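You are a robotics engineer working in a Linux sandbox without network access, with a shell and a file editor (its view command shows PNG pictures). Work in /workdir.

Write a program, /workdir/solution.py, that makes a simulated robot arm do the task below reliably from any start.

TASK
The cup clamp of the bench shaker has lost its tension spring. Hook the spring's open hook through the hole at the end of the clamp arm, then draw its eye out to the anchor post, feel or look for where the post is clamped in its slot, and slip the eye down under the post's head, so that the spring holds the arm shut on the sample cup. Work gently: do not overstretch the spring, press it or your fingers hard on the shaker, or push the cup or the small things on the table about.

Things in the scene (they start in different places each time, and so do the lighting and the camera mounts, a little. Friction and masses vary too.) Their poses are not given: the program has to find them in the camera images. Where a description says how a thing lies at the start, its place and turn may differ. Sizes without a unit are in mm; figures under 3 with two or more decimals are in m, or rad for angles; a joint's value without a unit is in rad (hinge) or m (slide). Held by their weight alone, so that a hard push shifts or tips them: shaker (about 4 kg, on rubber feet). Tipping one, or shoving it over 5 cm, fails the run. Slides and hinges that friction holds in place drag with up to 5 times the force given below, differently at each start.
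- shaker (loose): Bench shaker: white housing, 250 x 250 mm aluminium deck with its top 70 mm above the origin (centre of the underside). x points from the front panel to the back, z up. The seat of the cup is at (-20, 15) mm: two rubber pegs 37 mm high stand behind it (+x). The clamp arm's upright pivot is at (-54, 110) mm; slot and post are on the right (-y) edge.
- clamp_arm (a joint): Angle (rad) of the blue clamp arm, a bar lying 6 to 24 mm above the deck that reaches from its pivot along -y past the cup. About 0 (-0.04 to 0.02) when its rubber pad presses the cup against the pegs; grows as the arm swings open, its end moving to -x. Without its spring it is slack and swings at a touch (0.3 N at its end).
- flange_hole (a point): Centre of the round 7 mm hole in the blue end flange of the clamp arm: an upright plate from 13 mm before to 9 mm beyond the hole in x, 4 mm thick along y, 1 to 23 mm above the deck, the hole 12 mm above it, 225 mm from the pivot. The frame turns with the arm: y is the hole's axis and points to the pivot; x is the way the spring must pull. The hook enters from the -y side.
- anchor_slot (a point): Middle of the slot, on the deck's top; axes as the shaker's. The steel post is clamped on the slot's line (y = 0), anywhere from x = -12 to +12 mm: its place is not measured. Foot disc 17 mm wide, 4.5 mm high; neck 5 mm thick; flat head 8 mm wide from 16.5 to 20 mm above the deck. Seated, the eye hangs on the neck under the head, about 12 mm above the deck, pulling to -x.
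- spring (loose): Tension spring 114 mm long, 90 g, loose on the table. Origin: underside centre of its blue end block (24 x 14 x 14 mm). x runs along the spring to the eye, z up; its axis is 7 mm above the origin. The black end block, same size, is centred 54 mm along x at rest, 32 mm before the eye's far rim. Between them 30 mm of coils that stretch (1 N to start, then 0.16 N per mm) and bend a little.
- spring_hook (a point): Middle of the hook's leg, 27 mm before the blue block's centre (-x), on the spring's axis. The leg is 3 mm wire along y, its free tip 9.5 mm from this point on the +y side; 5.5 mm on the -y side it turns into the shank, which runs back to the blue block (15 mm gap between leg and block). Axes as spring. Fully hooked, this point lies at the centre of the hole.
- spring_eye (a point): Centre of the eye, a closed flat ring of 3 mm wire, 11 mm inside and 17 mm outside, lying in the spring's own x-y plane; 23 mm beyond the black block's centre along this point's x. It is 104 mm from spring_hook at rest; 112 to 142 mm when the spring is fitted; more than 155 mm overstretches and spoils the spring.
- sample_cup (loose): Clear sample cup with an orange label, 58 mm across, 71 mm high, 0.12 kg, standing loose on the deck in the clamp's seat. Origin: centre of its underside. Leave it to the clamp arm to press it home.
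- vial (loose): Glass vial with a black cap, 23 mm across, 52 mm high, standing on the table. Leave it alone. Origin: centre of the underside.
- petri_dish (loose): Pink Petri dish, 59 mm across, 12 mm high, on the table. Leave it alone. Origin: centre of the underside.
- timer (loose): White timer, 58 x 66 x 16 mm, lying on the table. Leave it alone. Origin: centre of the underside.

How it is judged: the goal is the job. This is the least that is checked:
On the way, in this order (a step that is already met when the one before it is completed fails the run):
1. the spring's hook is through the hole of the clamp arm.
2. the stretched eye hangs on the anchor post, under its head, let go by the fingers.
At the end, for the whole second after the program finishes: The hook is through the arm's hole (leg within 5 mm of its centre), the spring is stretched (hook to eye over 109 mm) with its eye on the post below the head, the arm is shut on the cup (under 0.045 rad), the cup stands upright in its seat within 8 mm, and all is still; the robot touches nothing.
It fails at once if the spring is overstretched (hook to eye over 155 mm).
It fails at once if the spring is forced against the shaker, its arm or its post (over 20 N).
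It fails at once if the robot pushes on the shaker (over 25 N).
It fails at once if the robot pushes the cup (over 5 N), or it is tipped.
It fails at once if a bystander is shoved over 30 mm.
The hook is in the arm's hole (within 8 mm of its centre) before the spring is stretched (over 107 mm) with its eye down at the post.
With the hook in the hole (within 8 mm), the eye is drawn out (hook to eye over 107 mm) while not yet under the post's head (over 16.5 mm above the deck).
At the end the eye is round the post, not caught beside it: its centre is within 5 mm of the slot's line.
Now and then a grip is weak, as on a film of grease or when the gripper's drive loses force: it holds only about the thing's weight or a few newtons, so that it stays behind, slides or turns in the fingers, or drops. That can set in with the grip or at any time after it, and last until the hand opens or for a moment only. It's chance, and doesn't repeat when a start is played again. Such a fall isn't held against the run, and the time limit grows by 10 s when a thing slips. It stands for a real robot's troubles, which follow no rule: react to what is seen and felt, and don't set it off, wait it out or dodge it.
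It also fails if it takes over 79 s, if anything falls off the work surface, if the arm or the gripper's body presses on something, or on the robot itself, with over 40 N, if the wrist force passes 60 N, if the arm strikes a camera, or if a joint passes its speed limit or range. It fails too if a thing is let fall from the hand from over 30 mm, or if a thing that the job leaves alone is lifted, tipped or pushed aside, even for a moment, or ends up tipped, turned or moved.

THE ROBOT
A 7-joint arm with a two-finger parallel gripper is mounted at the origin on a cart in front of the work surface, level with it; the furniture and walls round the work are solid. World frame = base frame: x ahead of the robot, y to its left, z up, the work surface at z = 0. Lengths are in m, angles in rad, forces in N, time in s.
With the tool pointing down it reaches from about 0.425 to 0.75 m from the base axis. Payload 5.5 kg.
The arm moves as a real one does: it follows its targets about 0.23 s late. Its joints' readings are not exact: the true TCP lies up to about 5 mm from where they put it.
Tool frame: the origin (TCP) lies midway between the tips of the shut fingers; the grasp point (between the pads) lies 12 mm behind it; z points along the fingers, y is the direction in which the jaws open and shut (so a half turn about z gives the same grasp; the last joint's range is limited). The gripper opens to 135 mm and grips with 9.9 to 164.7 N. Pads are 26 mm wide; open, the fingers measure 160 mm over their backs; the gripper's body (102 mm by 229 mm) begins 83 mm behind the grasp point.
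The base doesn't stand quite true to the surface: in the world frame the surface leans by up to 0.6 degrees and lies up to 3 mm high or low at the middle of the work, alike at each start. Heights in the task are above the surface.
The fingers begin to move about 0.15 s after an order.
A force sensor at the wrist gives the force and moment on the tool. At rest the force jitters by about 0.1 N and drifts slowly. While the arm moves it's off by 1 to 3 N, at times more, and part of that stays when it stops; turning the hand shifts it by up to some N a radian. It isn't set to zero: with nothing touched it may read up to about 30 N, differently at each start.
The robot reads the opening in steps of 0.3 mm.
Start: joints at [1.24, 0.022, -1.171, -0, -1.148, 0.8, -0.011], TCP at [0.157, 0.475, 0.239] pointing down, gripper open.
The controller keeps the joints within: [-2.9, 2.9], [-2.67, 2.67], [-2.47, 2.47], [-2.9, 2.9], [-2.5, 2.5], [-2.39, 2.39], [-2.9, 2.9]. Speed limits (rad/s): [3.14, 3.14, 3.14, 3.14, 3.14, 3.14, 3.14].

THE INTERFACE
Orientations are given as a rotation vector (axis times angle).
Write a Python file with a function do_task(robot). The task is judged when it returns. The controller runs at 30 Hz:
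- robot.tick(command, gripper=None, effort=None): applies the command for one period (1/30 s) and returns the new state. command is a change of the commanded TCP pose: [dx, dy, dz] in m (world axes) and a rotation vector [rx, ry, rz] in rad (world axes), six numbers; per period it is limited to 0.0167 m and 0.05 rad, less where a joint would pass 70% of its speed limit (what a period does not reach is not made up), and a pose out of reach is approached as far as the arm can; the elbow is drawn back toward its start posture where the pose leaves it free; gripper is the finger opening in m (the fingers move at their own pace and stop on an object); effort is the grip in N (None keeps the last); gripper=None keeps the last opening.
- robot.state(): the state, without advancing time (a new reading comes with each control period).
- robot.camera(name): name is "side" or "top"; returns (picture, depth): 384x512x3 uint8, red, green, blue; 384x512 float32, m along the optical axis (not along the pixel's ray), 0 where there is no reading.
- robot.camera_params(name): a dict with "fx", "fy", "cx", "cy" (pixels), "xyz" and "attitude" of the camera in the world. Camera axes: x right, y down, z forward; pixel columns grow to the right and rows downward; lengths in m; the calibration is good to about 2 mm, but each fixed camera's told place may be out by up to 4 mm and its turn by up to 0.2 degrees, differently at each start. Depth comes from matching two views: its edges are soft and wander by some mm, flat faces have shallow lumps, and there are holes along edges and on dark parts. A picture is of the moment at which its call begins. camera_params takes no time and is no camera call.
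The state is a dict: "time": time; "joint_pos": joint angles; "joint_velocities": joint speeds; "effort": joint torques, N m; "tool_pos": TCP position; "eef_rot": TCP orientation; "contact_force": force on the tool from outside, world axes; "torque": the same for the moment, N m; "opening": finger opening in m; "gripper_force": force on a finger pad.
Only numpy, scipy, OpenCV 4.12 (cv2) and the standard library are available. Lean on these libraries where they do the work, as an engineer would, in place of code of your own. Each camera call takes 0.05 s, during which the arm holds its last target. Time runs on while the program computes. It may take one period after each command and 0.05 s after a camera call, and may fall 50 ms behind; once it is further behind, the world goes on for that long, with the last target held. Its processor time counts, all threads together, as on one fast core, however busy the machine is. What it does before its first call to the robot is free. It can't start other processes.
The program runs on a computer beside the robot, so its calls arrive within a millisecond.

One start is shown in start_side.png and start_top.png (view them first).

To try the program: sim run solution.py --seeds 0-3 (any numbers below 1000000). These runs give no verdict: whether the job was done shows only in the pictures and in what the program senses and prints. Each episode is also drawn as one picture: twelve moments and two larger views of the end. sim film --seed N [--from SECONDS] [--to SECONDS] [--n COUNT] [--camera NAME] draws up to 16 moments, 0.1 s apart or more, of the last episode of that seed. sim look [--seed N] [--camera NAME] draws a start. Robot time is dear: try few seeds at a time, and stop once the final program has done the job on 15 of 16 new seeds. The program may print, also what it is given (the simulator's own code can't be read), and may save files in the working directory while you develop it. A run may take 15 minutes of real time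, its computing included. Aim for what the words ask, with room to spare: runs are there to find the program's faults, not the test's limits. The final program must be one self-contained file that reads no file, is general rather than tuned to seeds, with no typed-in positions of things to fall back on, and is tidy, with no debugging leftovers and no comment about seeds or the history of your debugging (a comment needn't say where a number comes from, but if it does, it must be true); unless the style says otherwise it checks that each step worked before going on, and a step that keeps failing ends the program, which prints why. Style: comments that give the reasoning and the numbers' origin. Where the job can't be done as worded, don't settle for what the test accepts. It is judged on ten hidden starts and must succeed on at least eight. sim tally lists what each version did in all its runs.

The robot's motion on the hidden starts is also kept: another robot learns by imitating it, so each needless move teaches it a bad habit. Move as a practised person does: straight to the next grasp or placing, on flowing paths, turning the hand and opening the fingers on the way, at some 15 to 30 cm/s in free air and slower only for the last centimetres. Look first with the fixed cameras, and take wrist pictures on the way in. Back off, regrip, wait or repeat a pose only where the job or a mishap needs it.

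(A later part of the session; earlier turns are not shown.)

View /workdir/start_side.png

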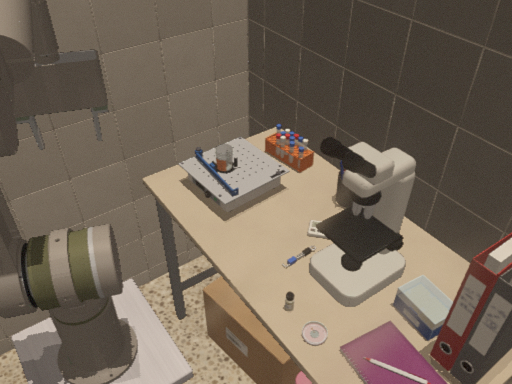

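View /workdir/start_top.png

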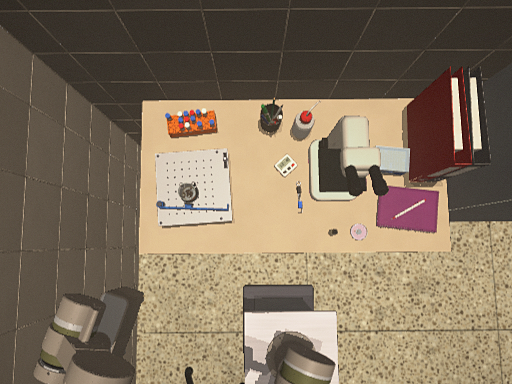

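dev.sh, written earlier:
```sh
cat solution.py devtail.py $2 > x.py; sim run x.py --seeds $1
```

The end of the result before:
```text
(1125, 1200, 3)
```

```bash
cd /workdir && sim run solution.py --seeds 208-215
```

```text
seed 208: ran (39.98 s, 0.14 s of it while the program computed)
  peaks (forces smoothed over 0.04 s; joint_speed as a share of its limit): {'wrist_N': 19.71, 'joint_speed': 0.69}
  printed:
    Attempt 1, at 14.8 s: the hand or the spring ran into something.
    The spring is fitted.
seed 209: ran (21.02 s, 0.07 s of it while the program computed)
  peaks (forces smoothed over 0.04 s; joint_speed as a share of its limit): {'wrist_N': 13.12, 'joint_speed': 0.3}
  printed:
    The spring is fitted.
seed 210: ran (31.64 s, 0.11 s of it while the program computed)
  peaks (forces smoothed over 0.04 s; joint_speed as a share of its limit): {'wrist_N': 10.42, 'joint_speed': 0.17}
  printed:
    Attempt 1, at 6.2 s: the grip is failing.
    The spring is fitted.
seed 211: ran (20.24 s, 0.06 s of it while the program computed)
  peaks (forces smoothed over 0.04 s; joint_speed as a share of its limit): {'wrist_N': 12.94, 'joint_speed': 0.3}
  printed:
    The spring is fitted.
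seed 212: ran (21.05 s, 0.07 s of it while the program computed)
  peaks (forces smoothed over 0.04 s; joint_speed as a share of its limit): {'wrist_N': 10.45, 'joint_speed': 0.17}
  printed:
    The spring is fitted.
seed 213: ran (21.5 s, 0.05 s of it while the program computed)
  peaks (forces smoothed over 0.04 s; joint_speed as a share of its limit): {'wrist_N': 10.79, 'joint_speed': 0.34}
  printed:
    The spring is fitted.
seed 214: ran (22.52 s, 0.07 s of it while the program computed)
  peaks (forces smoothed over 0.04 s; joint_speed as a share of its limit): {'wrist_N': 11.61, 'joint_speed': 0.24}
  printed:
    The spring is fitted.
seed 215: ran (22.71 s, 0.12 s of it while the program computed)
  peaks (forces smoothed over 0.04 s; joint_speed as a share of its limit): {'wrist_N': 11.73, 'joint_speed': 0.57}
  printed:
    The spring is fitted.
seed 208 drawn, picture: /workdir/pics/film_67_208.png
seed 209 drawn, picture: /workdir/pics/film_67_209.png
seed 210 drawn, picture: /workdir/pics/film_67_210.png
seed 211 drawn, picture: /workdir/pics/film_67_211.png
seed 212 drawn, picture: /workdir/pics/film_67_212.png
seed 213 drawn, picture: /workdir/pics/film_67_213.png
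seed 214 drawn, picture: /workdir/pics/film_67_214.png
seed 215 drawn, picture: /workdir/pics/film_67_215.png
8 run
```

```bash
cd /workdir && python3 - <<'E'
import cv2,glob,numpy as np
T=[]
for s in range(200,216):
    f=sorted(glob.glob(f'pics/film_*_{s}.png'))[0]
    im=cv2.imread(f)[675:,600:]
    hsv=im.astype(int); b=(hsv[...,0]-hsv[...,2]>45)&(hsv[...,0]>hsv[...,1]+15)
    n,l,st,c=cv2.connectedComponentsWithStats(b.astype(np.uint8))
    st[0,4]=0; st[c[:,0]>420,4]=0
    x,y=c[st[:,4].argmax()].astype(int)
    cr=im[max(y-40,0):y+50,max(x-30,0):x+90]
    cr=cv2.resize(cr,(400,300),interpolation=cv2.INTER_CUBIC);cv2.putText(cr,str(s),(5,20),0,.7,(0,255,255),2);T.append(cr)
cv2.imwrite('ends.png',np.vstack([np.hstack(T[i:i+4]) for i in range(0,16,4)]))
E
sim film --seed 208 --from 11 --to 18 --n 12; sh dev.sh 208
```

View /workdir/ends.png

```text
picture: /workdir/pics/part_1_208.png
seed 208: ran (41.65 s, 0.18 s of it while the program computed)
  peaks (forces smoothed over 0.04 s; joint_speed as a share of its limit): {'wrist_N': 14.29, 'joint_speed': 0.7}
  printed:
      log 518977
      post 89.7
      angle 0.165 [ -91.  -111.9   12. ]
      spring [  11.1 -185.3  -63. ] [  54.8 -153.5  -63. ] yaw 36
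      roll/lean [  0. -40.] lack 2.4 aside [0. 0. 0.]
          lat -0.4/-0.6 -0.0/0.2 0.1/0.4 0.1/0.5 0.1/0.7 0.2/0.9 Fmax [ 6.5  3.4 10.1]
      t=5.0 feel [-0. -0. -1.] [  22.6 -176.1  -61.1] now [  22.7 -176.   -61.2] err [0. 0. 0.]
          lat 0.2/-0.9 0.1/-1.6 0.1/-1.2 0.2/-0.9 0.3/-0.8 0.3/-0.6 0.3/-0.6 0.3/-0.5 0.2/-0.4 0.2/-0.4 0.2/-0.4 Fmax [1.8 5.4 2.2]
      t=10.2 feel [0.2 1.  0. ] [ -90.5 -109.9   11.6] now [ -90.5 -109.8   11.5] err [0.  0.  0.5]
    Attempt 1, at 14.8 s: the hand or the spring ran into something.
      angle 0.089 [ -74.  -114.1   12. ]
      spring [  6.1 -82.4   7. ] [ 60.1 -79.5   7. ] yaw 3
      roll/lean [0. 0.] lack 0.0 aside [0. 0. 0.]
          lat -0.6/-1.3 -0.5/-1.3 -0.5/-1.3 -0.4/-1.3 Fmax [ 2.9  0.6 10.6]
      t=23.7 feel [-0. -0. -1.] [  9.8 -83.4   3. ] now [  9.7 -83.5   2.9] err [0.  0.  0.5]
          lat 0.9/2.8 0.8/1.9 0.2/0.3 -0.3/-0.9 -1.0/-2.1 -1.1/-2.5 0.9/-1.1 1.6/-0.5 0.5/-0.3 0.2/-0.3 0.1/-0.3 0.0/-0.2 0.0/-0.3 Fmax [ 0.7 10.6  1.1]
      t=28.3 feel [0.1 1.  0. ] [ -73.8 -111.    11.8] now [ -74.1 -110.3   11.7] err [0.  0.  3.5]
          lat -3.3/-0.2 -3.3/-0.2 -3.2/-0.3 -3.2/-0.4 Fmax [4.3 0.7 1.2]
      t=30.0 feel [1. 0. 0.] [ -50.9 -116.9   11.7] now [ -50.3 -117.    11.6] err [0.  0.  3.5]
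          lat 0.1/1.2 0.4/-1.0 0.9/-0.5 Fmax [7.2 1.5 2.4]
      t=34.2 feel [1. 0. 0.] [  77.5 -114.1   17.8] now [  77.8 -114.1   17.6] err [0.1 1.1 3.5]
          lat -0.1/0.7 0.6/0.9 0.1/0.7 -0.3/0.7 -0.3/0.6 -0.2/0.6 -0.2/0.6 -0.3/0.7 0.7/0.8 0.5/0.7 Fmax [1.5 2.7 4.1]
      t=38.8 feel [-0. -0. -1.] None now [  90.5 -114.3   13.2] err [0.1 1.1 3.5]
      angle -0.017 [ -50.2 -115.    12. ]
    The spring is fitted.
seed 208 drawn, picture: /workdir/pics/film_68_208.png
1 run
```

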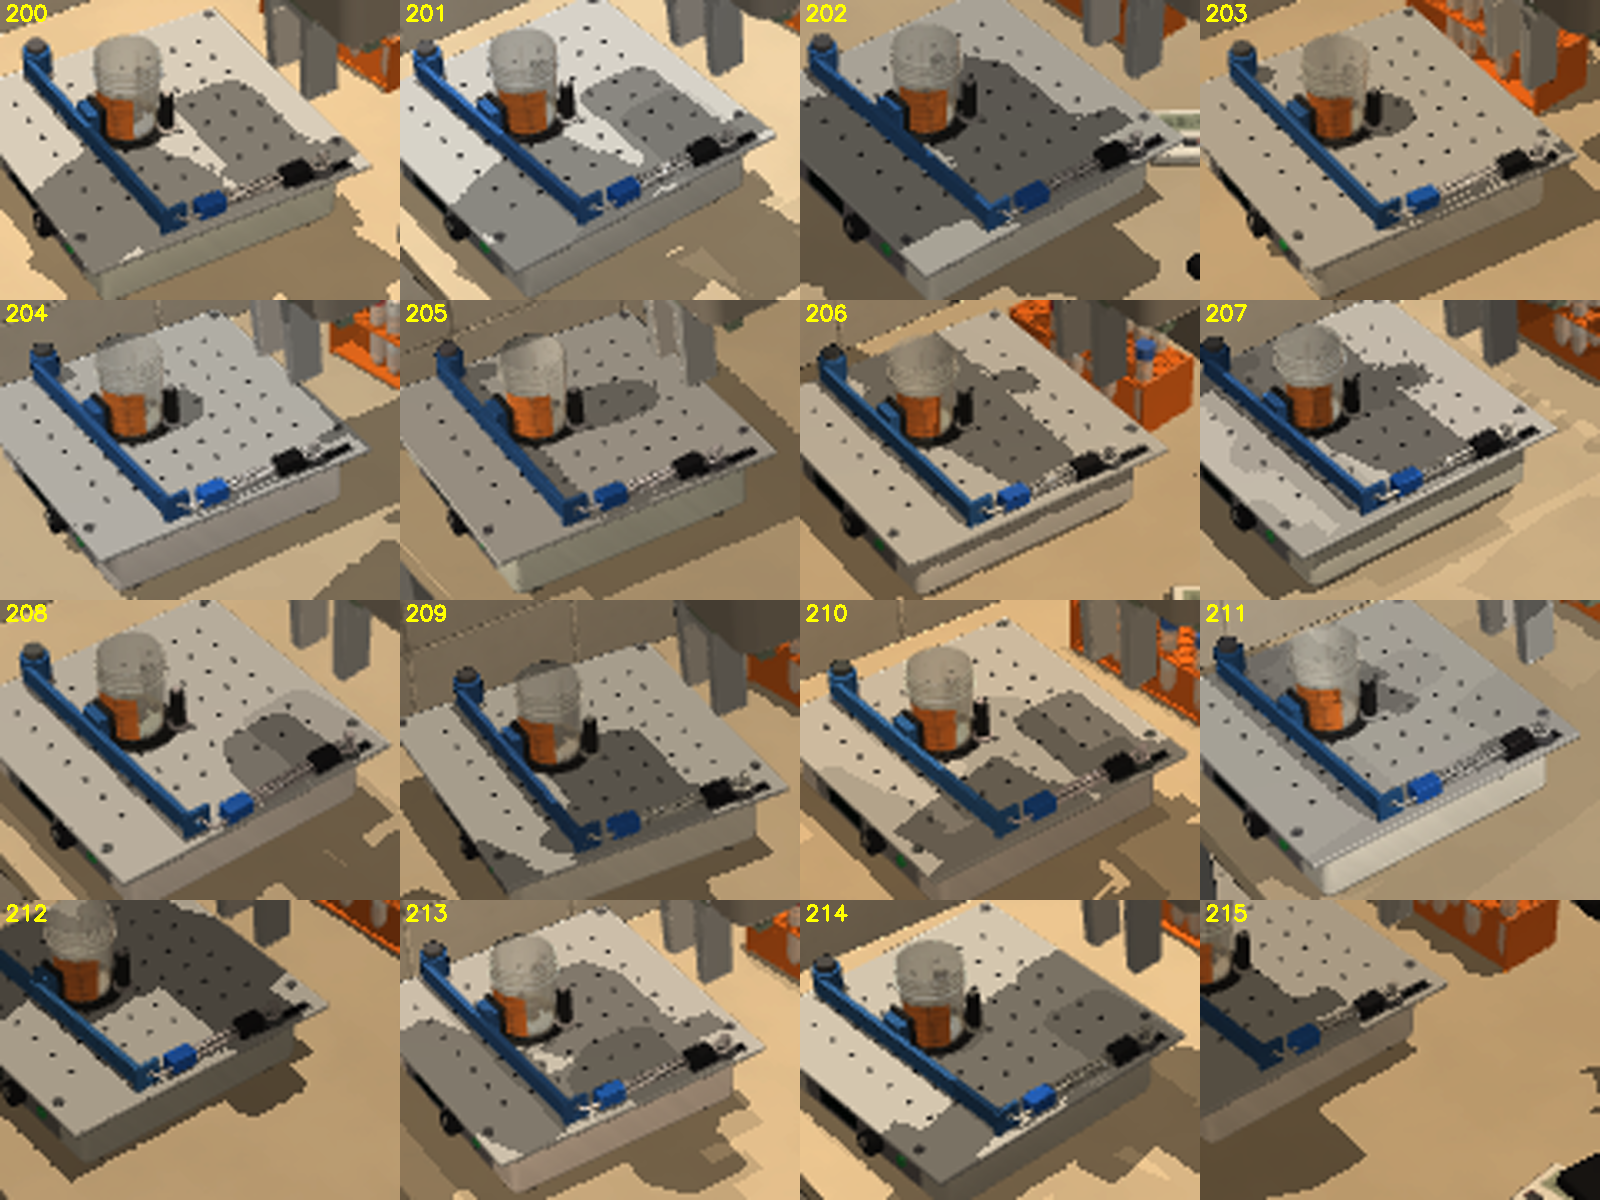

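```bash
cd /workdir && cat p.py; python3 p.py 518977 9.8 13.2 t
```

View /workdir/pics/part_1_208.png

```text
import pickle,sys,numpy as np
from pl import plot
d=pickle.load(open(f'logs/{sys.argv[1]}.pkl','rb'));a=[float(x) for x in sys.argv[2:4]] or [0,1e9]
if len(sys.argv)>4:
    np.set_printoptions(suppress=True,linewidth=200,precision=1)
    for l in d['log']:
        if a[0]<=l['time']<=a[1]:print('%.2f'%l['time'],l['tag'],l['ref']*1e3,l['tool_pos']*1e3,l['contact_force'],l['trim']*1e3,'%.1f %.0f'%(l['opening']*1e3,l['gripper_force']))
else:plot(d['log'],'b.png',*a)
9.82 feel [ -89.9 -105.5   12. ] [ -91.1 -113.9   11.6] [-3.7 -1.  -0.3] [-0.2 -0.2  0.7] 13.2 60
9.85 feel [ -89.8 -104.9   12. ] [ -91.  -113.3   11.6] [-4.2 -0.8 -0.2] [-0.2 -0.2  0.7] 13.2 60
9.88 feel [ -89.7 -104.2   12. ] [ -90.9 -112.6   11.7] [-4.2 -1.2 -0.7] [-0.2 -0.2  0.7] 13.2 60
9.92 feel [ -89.6 -103.6   12. ] [ -90.8 -112.    11.6] [-4.  -1.  -0.5] [-0.2 -0.2  0.7] 13.2 60
9.95 feel [ -89.5 -102.9   12. ] [ -90.7 -111.3   11.6] [-3.9 -0.1 -0.5] [-0.2 -0.2  0.7] 13.2 60
9.98 feel [ -89.4 -102.2   12. ] [ -90.6 -110.7   11.6] [-4.1 -0.6 -0.6] [-0.2 -0.2  0.7] 13.2 60
10.02 feel [ -89.3 -101.6   12. ] [ -90.5 -110.1   11.6] [-3.9 -2.5 -0.2] [-0.2 -0.2  0.7] 13.2 60
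10.05 feel [ -89.2 -100.9   12. ] [ -90.5 -109.9   11.6] [-3.9 -4.2  0.3] [-0.2 -0.2  0.7] 13.2 60
10.08 feel [ -91.1 -112.4   12. ] [ -90.5 -109.8   11.5] [-3.9 -5.2  0.5] [-0.2 -0.2  0.7] 13.2 60
10.12 feel [ -91.1 -112.4   12. ] [ -90.5 -109.7   11.5] [-5.1 -5.4  0.7] [-0.2 -0.2  0.7] 13.2 60
10.15 feel [ -91.1 -112.4   12. ] [ -90.5 -109.8   11.5] [-4.6 -5.4  1.1] [-0.2 -0.2  0.7] 13.2 60
10.18 move [ -90.9 -112.4   12. ] [ -90.5 -109.8   11.5] [-5.5 -4.6  0.1] [-0.1  0.3  0.8] 13.2 60
10.22 move [ -90.6 -112.4   12. ] [ -90.2 -109.9   12. ] [-5.2 -2.8 -2.8] [-0.1  0.6  0.8] 13.2 60
10.25 move [ -90.1 -112.5   12. ] [ -89.8 -110.4   12.8] [-4.   0.  -1.1] [-0.1  0.7  0.7] 13.2 60
10.28 move [ -89.5 -112.5   12. ] [ -89.6 -111.2   13.6] [-5.3  0.5 -1.9] [-0.2 -0.2  0.7] 13.2 60
10.32 move [ -88.7 -112.6   12. ] [ -89.2 -111.9   14.3] [-4.4  0.5 -3.1] [-0.2 -0.2  0.7] 13.2 60
10.35 move [ -87.7 -112.7   12. ] [ -88.7 -112.4   15. ] [-4.1  1.6 -5.7] [-0.2 -0.2  0.7] 13.2 60
10.38 move [ -86.6 -112.8   12. ] [ -88.2 -112.7   15.3] [-4.5  2.4 -5.5] [-0.2 -0.2  0.7] 13.2 60
10.42 move [ -85.3 -112.9   12. ] [ -88.  -113.1   15.1] [-4.6  1.7 -4.1] [-0.2 -0.2  0.7] 13.2 60
10.45 move [ -84.  -113.1   12. ] [ -87.8 -113.6   14.9] [-4.7  0.8 -2.8] [-0.2 -0.2  0.7] 13.2 60
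10.48 move [ -82.5 -113.2   12. ] [ -87.5 -114.3   14.5] [-4.9  0.4 -1.3] [-0.2 -0.2  0.7] 13.2 60
10.52 move [ -80.9 -113.3   12. ] [ -87.1 -115.1   14.2] [-5.   0.  -1.3] [-0.2 -0.2  0.7] 13.2 60
10.55 move [ -79.3 -113.5   12. ] [ -86.5 -116.    13.8] [-5.2  0.1 -0.8] [-0.2 -0.2  0.7] 13.2 60
10.58 move [ -77.7 -113.6   12. ] [ -85.8 -116.8   13.5] [-4.9  0.2 -1.3] [-0.2 -0.2  0.7] 13.2 60
10.62 move [ -76.  -113.7   12. ] [ -85.1 -117.7   13.2] [-5.   1.1 -0.7] [-0.2 -0.2  0.7] 13.2 60
10.65 move [ -74.4 -113.9   12. ] [ -84.2 -118.6   12.7] [-4.9  0.1 -0.4] [-0.2 -0.2  0.7] 13.2 60
10.68 move [ -72.8 -114.    12. ] [ -83.3 -119.5   12.3] [-4.9  0.2  0.5] [-0.2 -0.2  0.7] 13.2 60
10.72 move [ -71.1 -114.1   12. ] [ -82.4 -120.4   11.6] [-5.2 -0.   1.1] [-0.2 -0.2  0.7] 13.2 60
10.75 move [ -69.5 -114.2   12. ] [ -81.4 -121.1   10.9] [-5.5  0.7  2.7] [-0.2 -0.2  0.7] 13.2 60
10.78 move [ -68.  -114.4   12. ] [ -80.2 -121.5   10.3] [-5.   0.7  3.6] [-0.2 -0.2  0.7] 13.2 60
10.82 move [ -66.6 -114.5   12. ] [ -78.9 -121.7    9.6] [-6.   0.5  7.4] [-0.2 -0.2  0.7] 13.2 60
10.85 move [ -65.2 -114.6   12. ] [ -77.6 -121.9    8.9] [-10.3  -1.1  16.9] [-0.2 -0.2  0.7] 13.2 60
10.88 move [ -78.9 -121.9   12.7] [ -75.9 -121.9    8.8] [-7.9 -0.6 14.6] [-0.2 -0.2  0.7] 13.2 60
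10.92 move [ -78.9 -121.9   12.7] [ -74.5 -122.     8.9] [-6.  -1.3 13.4] [-0.2 -0.2  0.7] 13.2 60
10.95 move [ -78.9 -121.9   12.7] [ -73.8 -121.9    9. ] [-4.9 -3.1  3.5] [-0.2 -0.2  0.7] 13.2 60
10.98 move [ -78.9 -121.9   12.7] [ -73.6 -121.7   10. ] [-3.5  0.4 -1.5] [-0.2 -0.2  0.7] 13.2 60
11.02 move [ -78.9 -121.9   12.7] [ -73.9 -121.7   11.1] [-3.1  0.2  0.1] [-0.2 -0.2  0.7] 13.2 60
11.05 move [ -78.9 -121.9   12.7] [ -74.4 -122.1   12.1] [-3.5 -0.5  0.7] [-0.2 -0.2  0.7] 13.2 60
11.08 move [ -78.9 -121.9   12.7] [ -75.  -122.9   12.7] [-3.7 -0.4  0.1] [-0.2 -0.2  0.7] 13.2 60
11.12 move [ -78.9 -121.9   12.7] [ -75.6 -123.6   13.1] [-4.5 -0.9  0.3] [-0.2 -0.2  0.7] 13.2 60
11.15 move [ -78.9 -121.9   12.7] [ -76.1 -124.3   13.3] [-3.9 -0.1 -0.4] [-0.2 -0.2  0.7] 13.2 60
11.18 move [ -78.9 -122.6   12.7] [ -76.6 -124.8   13.4] [-4.2 -0.6 -0.3] [-0.2 -0.2  0.7] 13.2 60
11.22 move [ -78.9 -123.7   12.7] [ -76.9 -125.1   13.4] [-3.9  0.  -0.9] [-0.2 -0.2  0.7] 13.2 60
11.25 move [ -78.9 -125.3   12.8] [ -77.3 -125.4   13.3] [-3.8 -0.2 -0.9] [-0.2 -0.2  0.7] 13.2 60
11.28 move [ -78.9 -127.3   13.2] [ -77.6 -125.7   13.3] [-4.  -0.  -0.5] [-0.2 -0.2  0.7] 13.2 60
11.32 move [ -78.9 -129.9   13.8] [ -77.8 -126.2   13.3] [-4.  -0.1 -0.7] [-0.2 -0.2  0.7] 13.2 60
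11.35 move [ -78.9 -132.7   15. ] [ -77.9 -127.    13.2] [-4.2 -0.  -1.2] [-0.2 -0.2  0.7] 13.2 60
11.38 move [ -78.9 -135.8   16.9] [ -78.1 -128.1   13.3] [-3.6 -0.1 -1.1] [-0.2 -0.2  0.7] 13.2 60
11.42 move [ -78.9 -138.8   19.6] [ -78.2 -129.4   13.4] [-3.6 -0.  -0.6] [-0.2 -0.2  0.7] 13.2 60
11.45 move [ -78.9 -141.7   23.2] [ -78.4 -131.1   13.6] [-4.1  0.4 -0.4] [-0.2 -0.2  0.7] 13.2 60
11.48 move [ -78.9 -144.2   27.7] [ -78.8 -133.3   13.5] [-3.4  0.3  0.2] [-0.2 -0.2  0.7] 13.2 60
11.52 move [ -78.9 -146.2   33. ] [ -79.5 -135.9   13.2] [-3.8  1.  -0.6] [-0.2 -0.2  0.7] 13.2 60
11.55 move [ -78.9 -147.8   39. ] [ -80.5 -138.9   13. ] [-3.8 -0.7 -3.2] [-0.2 -0.2  0.7] 13.2 60
11.58 move [ -78.9 -148.9   45.4] [ -81.3 -141.7   13.7] [-4.  -0.5 -2.9] [-0.2 -0.2  0.7] 13.2 60
11.62 move [ -78.9 -149.6   51.9] [ -81.8 -144.2   15.8] [-4.4 -0.7 -2.4] [-0.2 -0.2  0.7] 13.2 60
11.65 move [ -78.9 -149.9   58.5] [ -82.  -146.3   18.8] [-5.  -1.3 -2.3] [-0.2 -0.2  0.7] 13.2 60
11.68 move [ -78.9 -150.    65. ] [ -81.9 -147.9   22.8] [-4.9 -1.2 -2.5] [-0.2 -0.2  0.7] 13.2 60
11.72 move [ -78.4 -149.8   71.5] [ -81.3 -149.    27.6] [-5.  -1.2 -1.6] [-0.2 -0.2  0.7] 13.2 60
11.75 move [ -77.2 -149.2   77.9] [ -80.4 -149.6   33.1] [-5.6 -1.4 -1.6] [-0.2 -0.2  0.7] 13.2 60
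11.78 move [ -75.2 -148.2   84. ] [ -79.1 -149.7   39.3] [-3.1 -0.2 -0.1] [-0.2 -0.2  0.7] 13.2 60
11.82 move [ -72.3 -146.8   89.7] [ -78.2 -150.    45.5] [-3.6 -1.3 -1.9] [-0.2 -0.2  0.7] 13.2 60
11.85 move [ -68.7 -145.    94.8] [ -77.6 -150.4   51.8] [-4.3 -2.8 -2.2] [-0.2 -0.2  0.7] 13.2 60
11.88 move [ -64.3 -142.8   99.2] [ -76.7 -150.6   58.6] [-4.7 -2.7 -0.6] [-0.2 -0.2  0.7] 13.2 60
11.92 move [ -59.5 -140.5  102.9] [ -75.3 -150.4   65.3] [-3.5 -1.7 -0.1] [-0.2 -0.2  0.7] 13.2 60
11.95 move [ -54.2 -137.9  105.9] [ -74.  -150.3   71.3] [-2.6 -1.1  0.4] [-0.2 -0.2  0.7] 13.2 60
11.98 move [ -48.8 -135.2  108.3] [ -72.9 -150.2   76.5] [-5.1 -2.2 -0.1] [-0.2 -0.2  0.7] 13.2 60
12.02 move [ -43.2 -132.5  110.2] [ -71.1 -149.8   81.1] [-5.8 -1.8 -0.7] [-0.2 -0.2  0.7] 13.2 60
12.05 move [ -37.5 -129.6  111.6] [ -68.4 -148.6   85.7] [-5.  -2.1 -1.5] [-0.2 -0.2  0.7] 13.2 60
12.08 move [ -31.7 -126.8  112.7] [ -64.8 -146.9   90.2] [-5.1 -1.2 -1.6] [-0.2 -0.2  0.7] 13.2 60
12.12 move [ -25.9 -123.9  113.5] [ -60.6 -144.9   94.3] [-4.6 -0.6 -0.5] [-0.2 -0.2  0.7] 13.2 60
12.15 move [ -20.  -121.1  114.1] [ -56.2 -142.7   97.9] [-4.9 -0.3 -0.2] [-0.2 -0.2  0.7] 13.2 60
12.18 move [ -14.2 -118.2  114.4] [ -51.5 -140.4  100.9] [-4.1 -1.   0.1] [-0.2 -0.2  0.7] 13.2 60
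12.22 move [  -8.3 -115.3  114.5] [ -46.6 -138.   103.5] [-4.1 -0.8  0.1] [-0.2 -0.2  0.7] 13.2 60
12.25 move [  -2.4 -112.4  114.5] [ -41.6 -135.6  105.6] [-3.8 -1.  -0.1] [-0.2 -0.2  0.7] 13.2 60
12.28 move [   3.4 -109.5  114.4] [ -36.3 -133.   107.4] [-5.1 -2.   1.4] [-0.2 -0.2  0.7] 13.2 60
12.32 move [   9.3 -106.6  114.2] [ -30.9 -130.4  108.9] [-4.  -1.7 -0.5] [-0.2 -0.2  0.7] 13.2 60
12.35 move [  15.2 -103.8  113.9] [ -25.4 -127.7  110. ] [-4.7 -1.1 -0.9] [-0.2 -0.2  0.7] 13.2 60
12.38 move [  21.  -100.9  113.5] [ -19.8 -124.9  110.9] [-5.  -0.8 -0.8] [-0.2 -0.2  0.7] 13.2 60
12.42 move [ 26.9 -98.  112.9] [ -14.2 -122.2  111.6] [-3.8 -0.5 -0.7] [-0.2 -0.2  0.7] 13.2 60
12.45 move [ 32.7 -95.1 112.2] [  -8.5 -119.4  112. ] [-3.6 -0.6 -0.2] [-0.2 -0.2  0.7] 13.2 60
12.48 move [ 38.4 -92.4 111.2] [  -2.8 -116.6  112.3] [-3.7 -0.7 -1.3] [-0.2 -0.2  0.7] 13.2 60
12.52 move [ 43.5 -89.8 110.1] [   3.  -113.9  112.4] [-3.7  0.2 -1.7] [-0.2 -0.2  0.7] 13.2 60
12.55 move [ 48.1 -87.6 108.8] [   8.8 -111.   112.3] [-3.7 -0.6 -1.5] [-0.2 -0.2  0.7] 13.2 60
12.58 move [ 52.2 -85.6 107.3] [  14.5 -108.2  112.1] [-3.7 -1.  -0.4] [-0.2 -0.2  0.7] 13.2 60
12.62 move [ 55.7 -83.8 105.5] [  20.  -105.3  111.6] [-2.7 -0.2  0.3] [-0.2 -0.2  0.7] 13.2 60
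12.65 move [ 58.6 -82.4 103.6] [  25.4 -102.5  111. ] [-3.7 -0.6  0.4] [-0.2 -0.2  0.7] 13.2 60
12.68 move [ 60.7 -81.4 101.6] [ 30.5 -99.7 110.1] [-2.9  0.2  0.2] [-0.2 -0.2  0.7] 13.2 60
12.72 move [ 62.2 -80.6  99.5] [ 35.2 -97.1 109. ] [-2.5 -0.3 -0.9] [-0.2 -0.2  0.7] 13.2 60
12.75 move [ 63.  -80.2  97.6] [ 39.5 -94.5 107.7] [-3.4 -0.3 -0.6] [-0.2 -0.2  0.7] 13.2 60
12.78 move [ 63.4 -80.1  96.1] [ 43.3 -92.3 106.1] [-3.4  0.4  0.2] [-0.2 -0.2  0.7] 13.2 60
12.82 move [ 63.5 -80.   95.1] [ 46.7 -90.2 104.5] [-3.  -0.6 -0. ] [-0.2 -0.2  0.7] 13.2 60
12.85 move [ 63.5 -80.   94.5] [ 49.4 -88.4 102.6] [-2.6 -0.2 -0.7] [-0.2 -0.2  0.7] 13.2 60
12.88 move [ 62.8 -80.   94.5] [ 51.7 -86.9 100.8] [-3.1 -0.3 -0.6] [-0.2 -0.2  0.7] 14.0 10
12.92 move [ 61.7 -80.   94.5] [ 53.5 -85.6  99.1] [-3.6  0.5 -1.7] [-0.2 -0.2  0.7] 14.0 10
12.95 move [ 60.1 -80.   94.5] [ 55.  -84.5  97.7] [-3.9  0.5 -1.2] [-0.2 -0.2  0.7] 14.0 10
12.98 move [ 57.9 -80.   94.4] [ 56.2 -83.9  96.6] [-3.4  0.8 -1.5] [-0.2 -0.2  0.7] 14.0 10
13.02 move [ 55.1 -80.   94.3] [ 57.2 -84.   95.8] [-3.3  0.4 -2.2] [-0.2 -0.2  0.7] 14.0 10
13.05 move [ 52.2 -80.   94.1] [ 58.  -84.3  95.8] [-3.7 -0.1 -1.5] [-0.2 -0.2  0.7] 14.0 10
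13.08 move [ 49.2 -80.   93.8] [ 58.7 -84.9  96.4] [-3.6 -0.7  0.6] [-0.2 -0.2  0.7] 14.0 10
13.12 move [ 46.2 -80.   93.5] [ 59.  -85.2  96.7] [-3.8 -0.7 -1. ] [-0.2 -0.2  0.7] 14.0 10
13.15 move [ 43.3 -80.   93.1] [ 58.8 -85.2  96.6] [-3.2 -0.4 -0.5] [-0.2 -0.2  0.7] 14.0 10
13.18 move [ 40.4 -80.   92.7] [ 57.6 -85.2  96.1] [-3.3 -1.  -0.2] [-0.2 -0.2  0.7] 14.0 10
```

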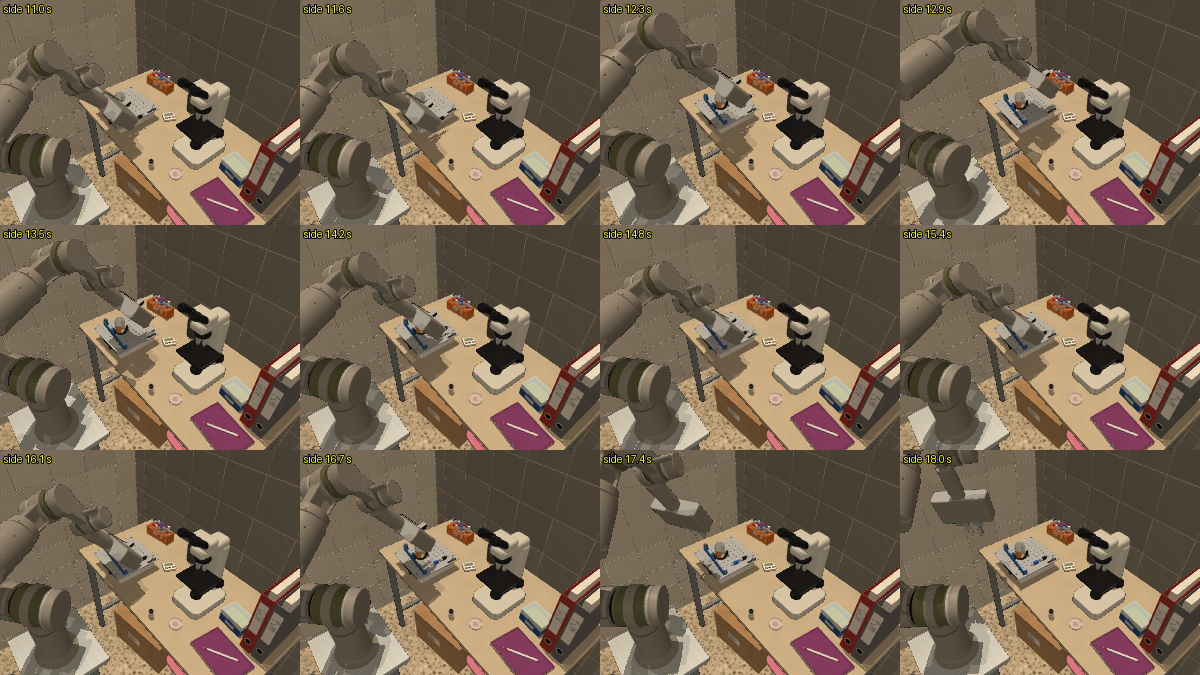

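```bash
cd /workdir && python3 - <<'E'
import pickle,numpy as np,glob
np.set_printoptions(suppress=True,linewidth=200,precision=2)
d=pickle.load(open('logs/518977.pkl','rb'))
for l in d['log'][::6]:
    if 2<=l['time']<=12.5:print('%.2f'%l['time'],l['tag'],l['joint_pos'],l['joint_velocities'])
print()
from scipy.spatial.transform import Rotation as R
for f in sorted(glob.glob('logs/*.pkl')):
    d=pickle.load(open(f,'rb'));L=d['log']
    if not L or 'joint_pos' not in L[0]:continue
    q=np.array([l['joint_pos'] for l in L]);v=np.array([l['joint_velocities'] for l in L])
    lean=max(np.degrees(np.arccos(-R.from_rotvec(l['eef_rot']).as_matrix()[2,2])) for l in L)
    print(f,'lean %.0f'%lean,'min|q6| %.2f'%abs(q[:,5]).min(),'q6 range',q[:,5].min().round(2),'vmax',abs(v).max(0))
E
```

```text
2.12 pick_up [ 0.14 -0.76 -1.94  0.25 -1.31  0.28 -0.68] [-1.5  -0.52 -0.52  0.69 -0.16 -0.16 -0.99]
2.32 pick_up [-0.18 -0.85 -2.04  0.4  -1.35  0.27 -0.89] [-1.62 -0.35 -0.43  0.74 -0.2   0.   -1.1 ]
2.52 pick_up [-0.48 -0.89 -2.11  0.53 -1.38  0.28 -1.1 ] [-1.4  -0.04 -0.31  0.58 -0.1   0.14 -1.01]
2.72 pick_up [-0.72 -0.86 -2.16  0.63 -1.38  0.3  -1.29] [-0.87  0.36 -0.19  0.34  0.14  0.09 -0.81]
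2.92 pick_up [-0.8  -0.76 -2.19  0.67 -1.31  0.3  -1.4 ] [ 0.    0.57 -0.17  0.14  0.45 -0.16 -0.32]
3.12 pick_up [-0.74 -0.66 -2.23  0.68 -1.22  0.24 -1.42] [ 0.51  0.5  -0.14  0.04  0.47 -0.37  0.  ]
3.32 pick_up [-0.64 -0.56 -2.25  0.69 -1.13  0.17 -1.42] [ 0.41  0.42 -0.1   0.06  0.38 -0.28  0.  ]
3.52 pick_up [-0.58 -0.49 -2.27  0.71 -1.07  0.13 -1.43] [ 0.18  0.27 -0.08  0.08  0.23 -0.15 -0.09]
3.72 feel [-0.56 -0.46 -2.28  0.72 -1.04  0.11 -1.45] [ 0.06  0.1  -0.03  0.04  0.07 -0.05 -0.05]
3.92 feel [-0.56 -0.45 -2.28  0.73 -1.03  0.1  -1.46] [ 0.01  0.04 -0.01  0.02  0.02 -0.02 -0.03]
4.12 feel [-0.55 -0.44 -2.29  0.73 -1.03  0.1  -1.46] [ 0.    0.02 -0.01  0.01  0.01 -0.01 -0.02]
4.32 feel [-0.55 -0.44 -2.29  0.73 -1.03  0.1  -1.46] [ 0.    0.02 -0.01  0.01  0.01 -0.01 -0.02]
4.52 feel [-0.55 -0.43 -2.29  0.73 -1.03  0.09 -1.47] [-0.    0.02 -0.01  0.01  0.01 -0.01 -0.02]
4.72 feel [-0.55 -0.43 -2.29  0.73 -1.02  0.09 -1.47] [ 0.    0.02 -0.01  0.01  0.01 -0.01 -0.02]
4.92 feel [-0.55 -0.43 -2.29  0.73 -1.02  0.09 -1.48] [-0.    0.01 -0.    0.01  0.   -0.   -0.02]
5.12 grip [-0.55 -0.43 -2.29  0.73 -1.02  0.09 -1.48] [-0. -0. -0.  0.  0.  0.  0.]
5.32 grip [-0.55 -0.43 -2.29  0.74 -1.02  0.09 -1.48] [ 0. -0. -0. -0.  0. -0.  0.]
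5.52 move [-0.55 -0.43 -2.29  0.74 -1.02  0.09 -1.48] [-0.    0.    0.   -0.   -0.    0.    0.01]
5.72 move [-0.56 -0.43 -2.29  0.73 -1.03  0.09 -1.47] [-0.08 -0.09  0.03  0.   -0.13  0.    0.05]
5.92 move [-0.59 -0.47 -2.28  0.72 -1.07  0.11 -1.46] [-0.25 -0.29  0.06 -0.09 -0.25  0.17  0.03]
6.12 move [-0.66 -0.54 -2.27  0.71 -1.14  0.15 -1.46] [-0.41 -0.54  0.   -0.07 -0.44  0.17  0.11]
6.32 move [-0.71 -0.7  -2.29  0.68 -1.24  0.14 -1.36] [ 0.   -0.92 -0.28 -0.18 -0.51 -0.35  0.87]
6.52 move [-0.67 -0.87 -2.35  0.63 -1.33  0.03 -1.14] [ 0.5  -0.72 -0.22 -0.4  -0.38 -0.62  1.26]
6.72 move [-0.51 -0.98 -2.38  0.51 -1.38 -0.1  -0.85] [ 1.05 -0.38 -0.06 -0.79 -0.21 -0.7   1.66]
6.92 move [-0.25 -1.02 -2.38  0.31 -1.41 -0.23 -0.47] [ 1.49 -0.08 -0.   -1.24 -0.1  -0.54  2.06]
7.12 move [ 0.06 -1.03 -2.38  0.04 -1.42 -0.3  -0.05] [ 1.59 -0.    0.   -1.39 -0.02 -0.11  2.17]
7.32 move [ 0.38 -1.03 -2.39 -0.23 -1.42 -0.29  0.39] [ 1.56  0.07 -0.09 -1.29  0.    0.33  2.13]
7.52 move [ 0.65 -0.99 -2.4  -0.45 -1.41 -0.2   0.77] [ 1.08  0.23 -0.02 -0.78  0.13  0.47  1.49]
7.72 feel [ 0.8  -0.95 -2.4  -0.54 -1.39 -0.13  0.96] [ 0.42  0.17 -0.   -0.25  0.1   0.21  0.55]
7.92 feel [ 0.85 -0.93 -2.4  -0.57 -1.37 -0.1   1.03] [ 0.15  0.11  0.   -0.08  0.07  0.09  0.18]
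8.12 feel [ 0.87 -0.91 -2.4  -0.58 -1.36 -0.09  1.05] [ 0.09  0.08  0.03 -0.04  0.05  0.05  0.09]
8.32 feel [ 0.88 -0.9  -2.4  -0.59 -1.35 -0.08  1.07] [ 0.05  0.04  0.02 -0.02  0.03  0.03  0.05]
8.52 feel [ 0.89 -0.89 -2.39 -0.59 -1.34 -0.08  1.08] [ 0.05  0.05  0.02 -0.02  0.04  0.03  0.06]
8.72 feel [ 0.9  -0.87 -2.39 -0.6  -1.34 -0.07  1.09] [ 0.05  0.06  0.02 -0.02  0.04  0.04  0.07]
8.92 feel [ 0.91 -0.86 -2.38 -0.6  -1.33 -0.06  1.1 ] [ 0.05  0.06  0.02 -0.02  0.04  0.04  0.06]
9.12 feel [ 0.92 -0.85 -2.38 -0.61 -1.32 -0.05  1.12] [ 0.05  0.06  0.02 -0.02  0.04  0.04  0.06]
9.32 feel [ 0.93 -0.84 -2.38 -0.61 -1.32 -0.05  1.13] [ 0.05  0.06  0.02 -0.02  0.04  0.03  0.06]
9.52 feel [ 0.94 -0.83 -2.37 -0.62 -1.31 -0.04  1.14] [ 0.04  0.06  0.02 -0.02  0.04  0.03  0.06]
9.72 feel [ 0.95 -0.81 -2.37 -0.62 -1.3  -0.03  1.15] [ 0.04  0.06  0.02 -0.02  0.04  0.03  0.06]
9.92 feel [ 0.96 -0.8  -2.36 -0.62 -1.29 -0.03  1.16] [ 0.04  0.06  0.03 -0.02  0.04  0.03  0.06]
10.12 feel [ 0.97 -0.79 -2.36 -0.63 -1.29 -0.02  1.17] [ 0.01  0.02  0.01 -0.01  0.01  0.02  0.02]
10.32 move [ 0.96 -0.8  -2.36 -0.63 -1.29 -0.02  1.16] [-0.06 -0.06 -0.    0.   -0.05 -0.07 -0.07]
10.52 move [ 0.94 -0.81 -2.36 -0.62 -1.29 -0.04  1.13] [-0.2  -0.03 -0.01  0.1  -0.   -0.13 -0.26]
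10.72 move [ 0.87 -0.81 -2.36 -0.58 -1.29 -0.08  1.04] [-0.45 -0.05 -0.    0.28  0.01 -0.3  -0.71]
10.92 move [ 0.77 -0.82 -2.35 -0.51 -1.29 -0.15  0.88] [-0.49 -0.07  0.02  0.38  0.01 -0.31 -0.8 ]
11.12 move [ 0.72 -0.86 -2.36 -0.46 -1.31 -0.19  0.78] [-0.11 -0.15 -0.04  0.11 -0.11 -0.1  -0.25]
11.32 move [ 0.7  -0.88 -2.36 -0.45 -1.32 -0.2   0.75] [-0.09 -0.06 -0.02  0.07 -0.05 -0.06 -0.14]
11.52 move [ 0.66 -0.9  -2.36 -0.42 -1.33 -0.22  0.69] [-0.36 -0.11 -0.    0.24 -0.13 -0.09 -0.45]
11.72 move [ 0.58 -0.91 -2.33 -0.36 -1.37 -0.23  0.59] [-0.31 -0.05  0.33  0.24 -0.16  0.   -0.46]
11.92 move [ 0.54 -0.91 -2.25 -0.33 -1.39 -0.2   0.52] [-0.13  0.14  0.47  0.11  0.    0.24 -0.23]
12.12 move [ 0.52 -0.84 -2.15 -0.31 -1.36 -0.15  0.49] [-0.08  0.48  0.44  0.05  0.31  0.22 -0.08]
12.32 move [ 0.51 -0.73 -2.07 -0.31 -1.29 -0.11  0.49] [-0.07  0.59  0.36  0.02  0.4   0.16 -0.  ]

logs/041890.pkl lean 16 min|q6| 0.16 q6 range 0.16 vmax [0.68 0.85 0.97 0.31 0.28 0.75 0.52]
logs/051302.pkl lean 4 min|q6| 0.37 q6 range 0.37 vmax [0.51 0.38 0.49 0.07 0.21 0.4  0.46]
logs/056322.pkl lean 24 min|q6| 0.04 q6 range 0.04 vmax [0.62 1.08 1.31 0.19 0.38 1.06 0.44]
logs/065482.pkl lean 4 min|q6| 0.40 q6 range 0.4 vmax [0.49 0.25 0.45 0.14 0.16 0.39 0.49]
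logs/107283.pkl lean 4 min|q6| 0.42 q6 range 0.42 vmax [0.54 0.24 0.44 0.05 0.16 0.39 0.78]
logs/147450.pkl lean 8 min|q6| 0.47 q6 range 0.47 vmax [0.49 0.25 0.4  0.23 0.18 0.38 0.66]
logs/189675.pkl lean 4 min|q6| 0.46 q6 range 0.46 vmax [0.56 0.25 0.42 0.05 0.18 0.38 0.83]
logs/280154.pkl lean 4 min|q6| 0.46 q6 range 0.46 vmax [0.48 0.38 0.43 0.06 0.21 0.39 0.35]
logs/281466.pkl lean 24 min|q6| 0.03 q6 range 0.03 vmax [1.03 0.46 0.4  0.44 0.4  0.35 1.08]
logs/436526.pkl lean 25 min|q6| 0.12 q6 range 0.12 vmax [0.96 1.03 1.18 0.55 0.36 0.94 1.6 ]
logs/438509.pkl lean 8 min|q6| 0.31 q6 range 0.31 vmax [0.5  0.59 0.65 0.17 0.22 0.48 0.78]
logs/471293.pkl lean 16 min|q6| 0.14 q6 range 0.14 vmax [0.58 0.94 1.09 0.12 0.29 0.86 0.43]
logs/518977.pkl lean 40 min|q6| 0.00 q6 range -0.3 vmax [1.62 0.92 0.61 1.39 0.53 0.7  2.18]
logs/573169.pkl lean 25 min|q6| 0.04 q6 range 0.04 vmax [0.71 1.11 1.16 0.29 0.36 0.91 0.59]
logs/665440.pkl lean 8 min|q6| 0.26 q6 range 0.26 vmax [0.58 0.56 0.62 0.19 0.23 0.45 0.46]
logs/747702.pkl lean 16 min|q6| 0.13 q6 range 0.13 vmax [0.78 0.44 0.42 0.31 0.31 0.36 1.16]
logs/766587.pkl lean 8 min|q6| 0.39 q6 range 0.39 vmax [0.62 0.24 0.46 0.34 0.17 0.39 1.01]
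logs/791691.pkl lean 8 min|q6| 0.32 q6 range 0.32 vmax [0.54 0.61 0.61 0.15 0.23 0.43 1.01]
logs/858811.pkl lean 24 min|q6| 0.04 q6 range 0.04 vmax [0.85 1.06 1.19 0.26 0.37 0.95 0.82]
logs/917719.pkl lean 24 min|q6| 0.04 q6 range 0.04 vmax [0.64 1.01 1.24 0.48 0.38 1.   1.22]
logs/941680.pkl lean 17 min|q6| 0.21 q6 range 0.21 vmax [0.66 0.51 0.53 0.46 0.26 0.43 1.22]
logs/942517.pkl lean 35 min|q6| 0.00 q6 range 0.0 vmax [1.29 0.54 0.6  1.44 0.42 0.43 1.76]
logs/946238.pkl lean 4 min|q6| 0.40 q6 range 0.4 vmax [0.56 0.34 0.47 0.1  0.2  0.4  0.96]
logs/970951.pkl lean 24 min|q6| 0.08 q6 range 0.08 vmax [0.53 1.2  1.29 0.22 0.36 1.02 0.86]
logs/994901.pkl lean 16 min|q6| 0.21 q6 range 0.21 vmax [0.46 0.85 0.89 0.34 0.28 0.67 0.47]
```

```bash
cd /workdir && cat off.py; python3 - <<'E'
import pickle,numpy as np,glob
from scipy.spatial.transform import Rotation as R
np.set_printoptions(suppress=True,linewidth=200,precision=2)
for f in sorted(glob.glob('logs/*.pkl')):
    L=pickle.load(open(f,'rb'))['log']
    # pull move: 'move' ticks between a y-probe and the next probe, hook near the flange
    idx=[i for i in range(1,len(L)) if L[i]['tag']=='move' and L[i-1]['tag']=='feel' and L[i]['ref'][0]<-.06 and abs(L[i]['ref'][2]-.012)<.002]
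    for i in idx[:1]:
        j=i
        while j<len(L) and L[j]['tag']=='move':j+=1
        S=L[i+6:j+6]
        E=np.array([l['tool_pos']-l['cmd'] for l in S])*1e3
        v=np.array([l['joint_velocities'] for l in S]);F=np.array([l['contact_force'] for l in S])-L[i-15]['contact_force']
        print(f,'lean %2.0f'%np.degrees(np.arccos(-R.from_rotvec(S[0]['eef_rot']).as_matrix()[2,2])),'n',j-i,'dev',abs(E).max(0),'v1 %.2f v7 %.2f'%tuple(abs(v).max(0)[[0,6]]),'F',abs(F).max(0))
E
```

```text
import pickle,glob,time,sys,numpy as np,solution as S
np.set_printoptions(suppress=True,precision=1,linewidth=200)
class Fake:
    def __init__(s,d):s.d=d
    def camera_params(s,n):return s.d[n+'_p']
    def camera(s,n):return s.d[n][0][:2]
    def state(s):return s.d['state']
for f in sorted(glob.glob(sys.argv[1] if len(sys.argv)>1 else 'data/cap*.pkl')):
    r=Fake(pickle.load(open(f,'rb')));t=time.process_time()
    top,side=S.Camera(r,'top'),S.Camera(r,'side');h=S.Hand(r,*S.find_deck(top,side));post=S.find_post(top);A=S.find_arm_angle(top);sp=S.find_spring(top,A);t1=time.process_time()
    ob=S.find_obstacles(top,A,post);path,aside,up,turn,spare=S.choose_approach(h,sp,ob)
    e=(sp.turn.inv()*path[1][-1]*S.HAND_DOWN.inv()).as_euler('XYZ',degrees=True)
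    print(f,'post %.1f A %.3f %.3f'%(post[0]*1e3,A,S.find_arm_angle(side)),'blue',sp.blue*1e3,'yaw %.0f'%np.degrees(sp.turn.as_rotvec()[2]),'roll/lean',e[:2],'spare %.1f'%(1e3*spare),aside*1e3,'T %.1f cpu %.2f %.2f'%(len(path[0])/30,t1-t,time.process_time()-t1))
logs/041890.pkl lean 16 n 24 dev [2.13 1.95 0.5 ] v1 0.12 v7 0.42 F [2.32 2.37 1.67]
logs/056322.pkl lean 24 n 21 dev [2.09 1.97 0.26] v1 0.13 v7 0.40 F [1.97 1.04 1.53]
logs/065482.pkl lean  0 n 24 dev [1.05 2.97 0.44] v1 0.02 v7 0.30 F [2.32 3.65 1.3 ]
logs/107283.pkl lean  0 n 24 dev [1.27 4.81 0.29] v1 0.04 v7 0.32 F [2.76 9.96 2.68]
logs/147450.pkl lean  0 n 24 dev [1.04 5.05 0.34] v1 0.04 v7 0.32 F [2.81 8.91 3.71]
logs/189675.pkl lean  0 n 21 dev [1.12 2.94 0.35] v1 0.02 v7 0.24 F [1.03 3.84 1.49]
logs/280154.pkl lean  0 n 25 dev [1.03 5.24 0.4 ] v1 0.04 v7 0.33 F [2.44 9.17 3.21]
logs/436526.pkl lean 24 n 24 dev [2.3  1.44 0.5 ] v1 0.19 v7 0.52 F [1.44 1.91 1.32]
logs/438509.pkl lean  8 n 24 dev [1.02 2.11 0.7 ] v1 0.08 v7 0.38 F [2.49 1.02 1.59]
logs/471293.pkl lean 16 n 25 dev [1.4  2.38 0.55] v1 0.11 v7 0.43 F [1.22 0.92 0.88]
logs/518977.pkl lean 40 n 132 dev [6.06 7.69 4.38] v1 0.54 v7 0.86 F [ 6.6   3.6  17.24]
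logs/573169.pkl lean 24 n 25 dev [1.17 2.69 0.85] v1 0.22 v7 0.59 F [0.9  1.47 3.35]
logs/665440.pkl lean  8 n 25 dev [0.89 1.97 0.66] v1 0.09 v7 0.42 F [2.61 5.85 2.08]
logs/747702.pkl lean 16 n 25 dev [2.49 1.94 0.64] v1 0.14 v7 0.48 F [2.44 3.9  2.08]
logs/766587.pkl lean  0 n 24 dev [2.14 3.09 0.61] v1 0.04 v7 0.33 F [0.95 1.26 1.13]
logs/791691.pkl lean  8 n 24 dev [1.35 1.87 0.84] v1 0.08 v7 0.36 F [2.24 1.01 1.22]
logs/858811.pkl lean 24 n 24 dev [2.11 1.5  0.34] v1 0.17 v7 0.46 F [1.33 0.82 1.24]
logs/917719.pkl lean 24 n 25 dev [1.81 2.03 0.56] v1 0.17 v7 0.50 F [1.49 3.91 1.57]
logs/941680.pkl lean 16 n 102 dev [5.17 3.59 5.26] v1 0.16 v7 0.22 F [2.38 2.23 2.76]
logs/946238.pkl lean  0 n 23 dev [1.49 4.74 0.32] v1 0.05 v7 0.31 F [1.53 8.88 2.91]
logs/970951.pkl lean 24 n 23 dev [1.54 1.98 0.66] v1 0.18 v7 0.47 F [1.05 0.97 1.08]
logs/994901.pkl lean 16 n 24 dev [2.07 2.1  0.47] v1 0.15 v7 0.45 F [1.77 3.74 1.82]
```

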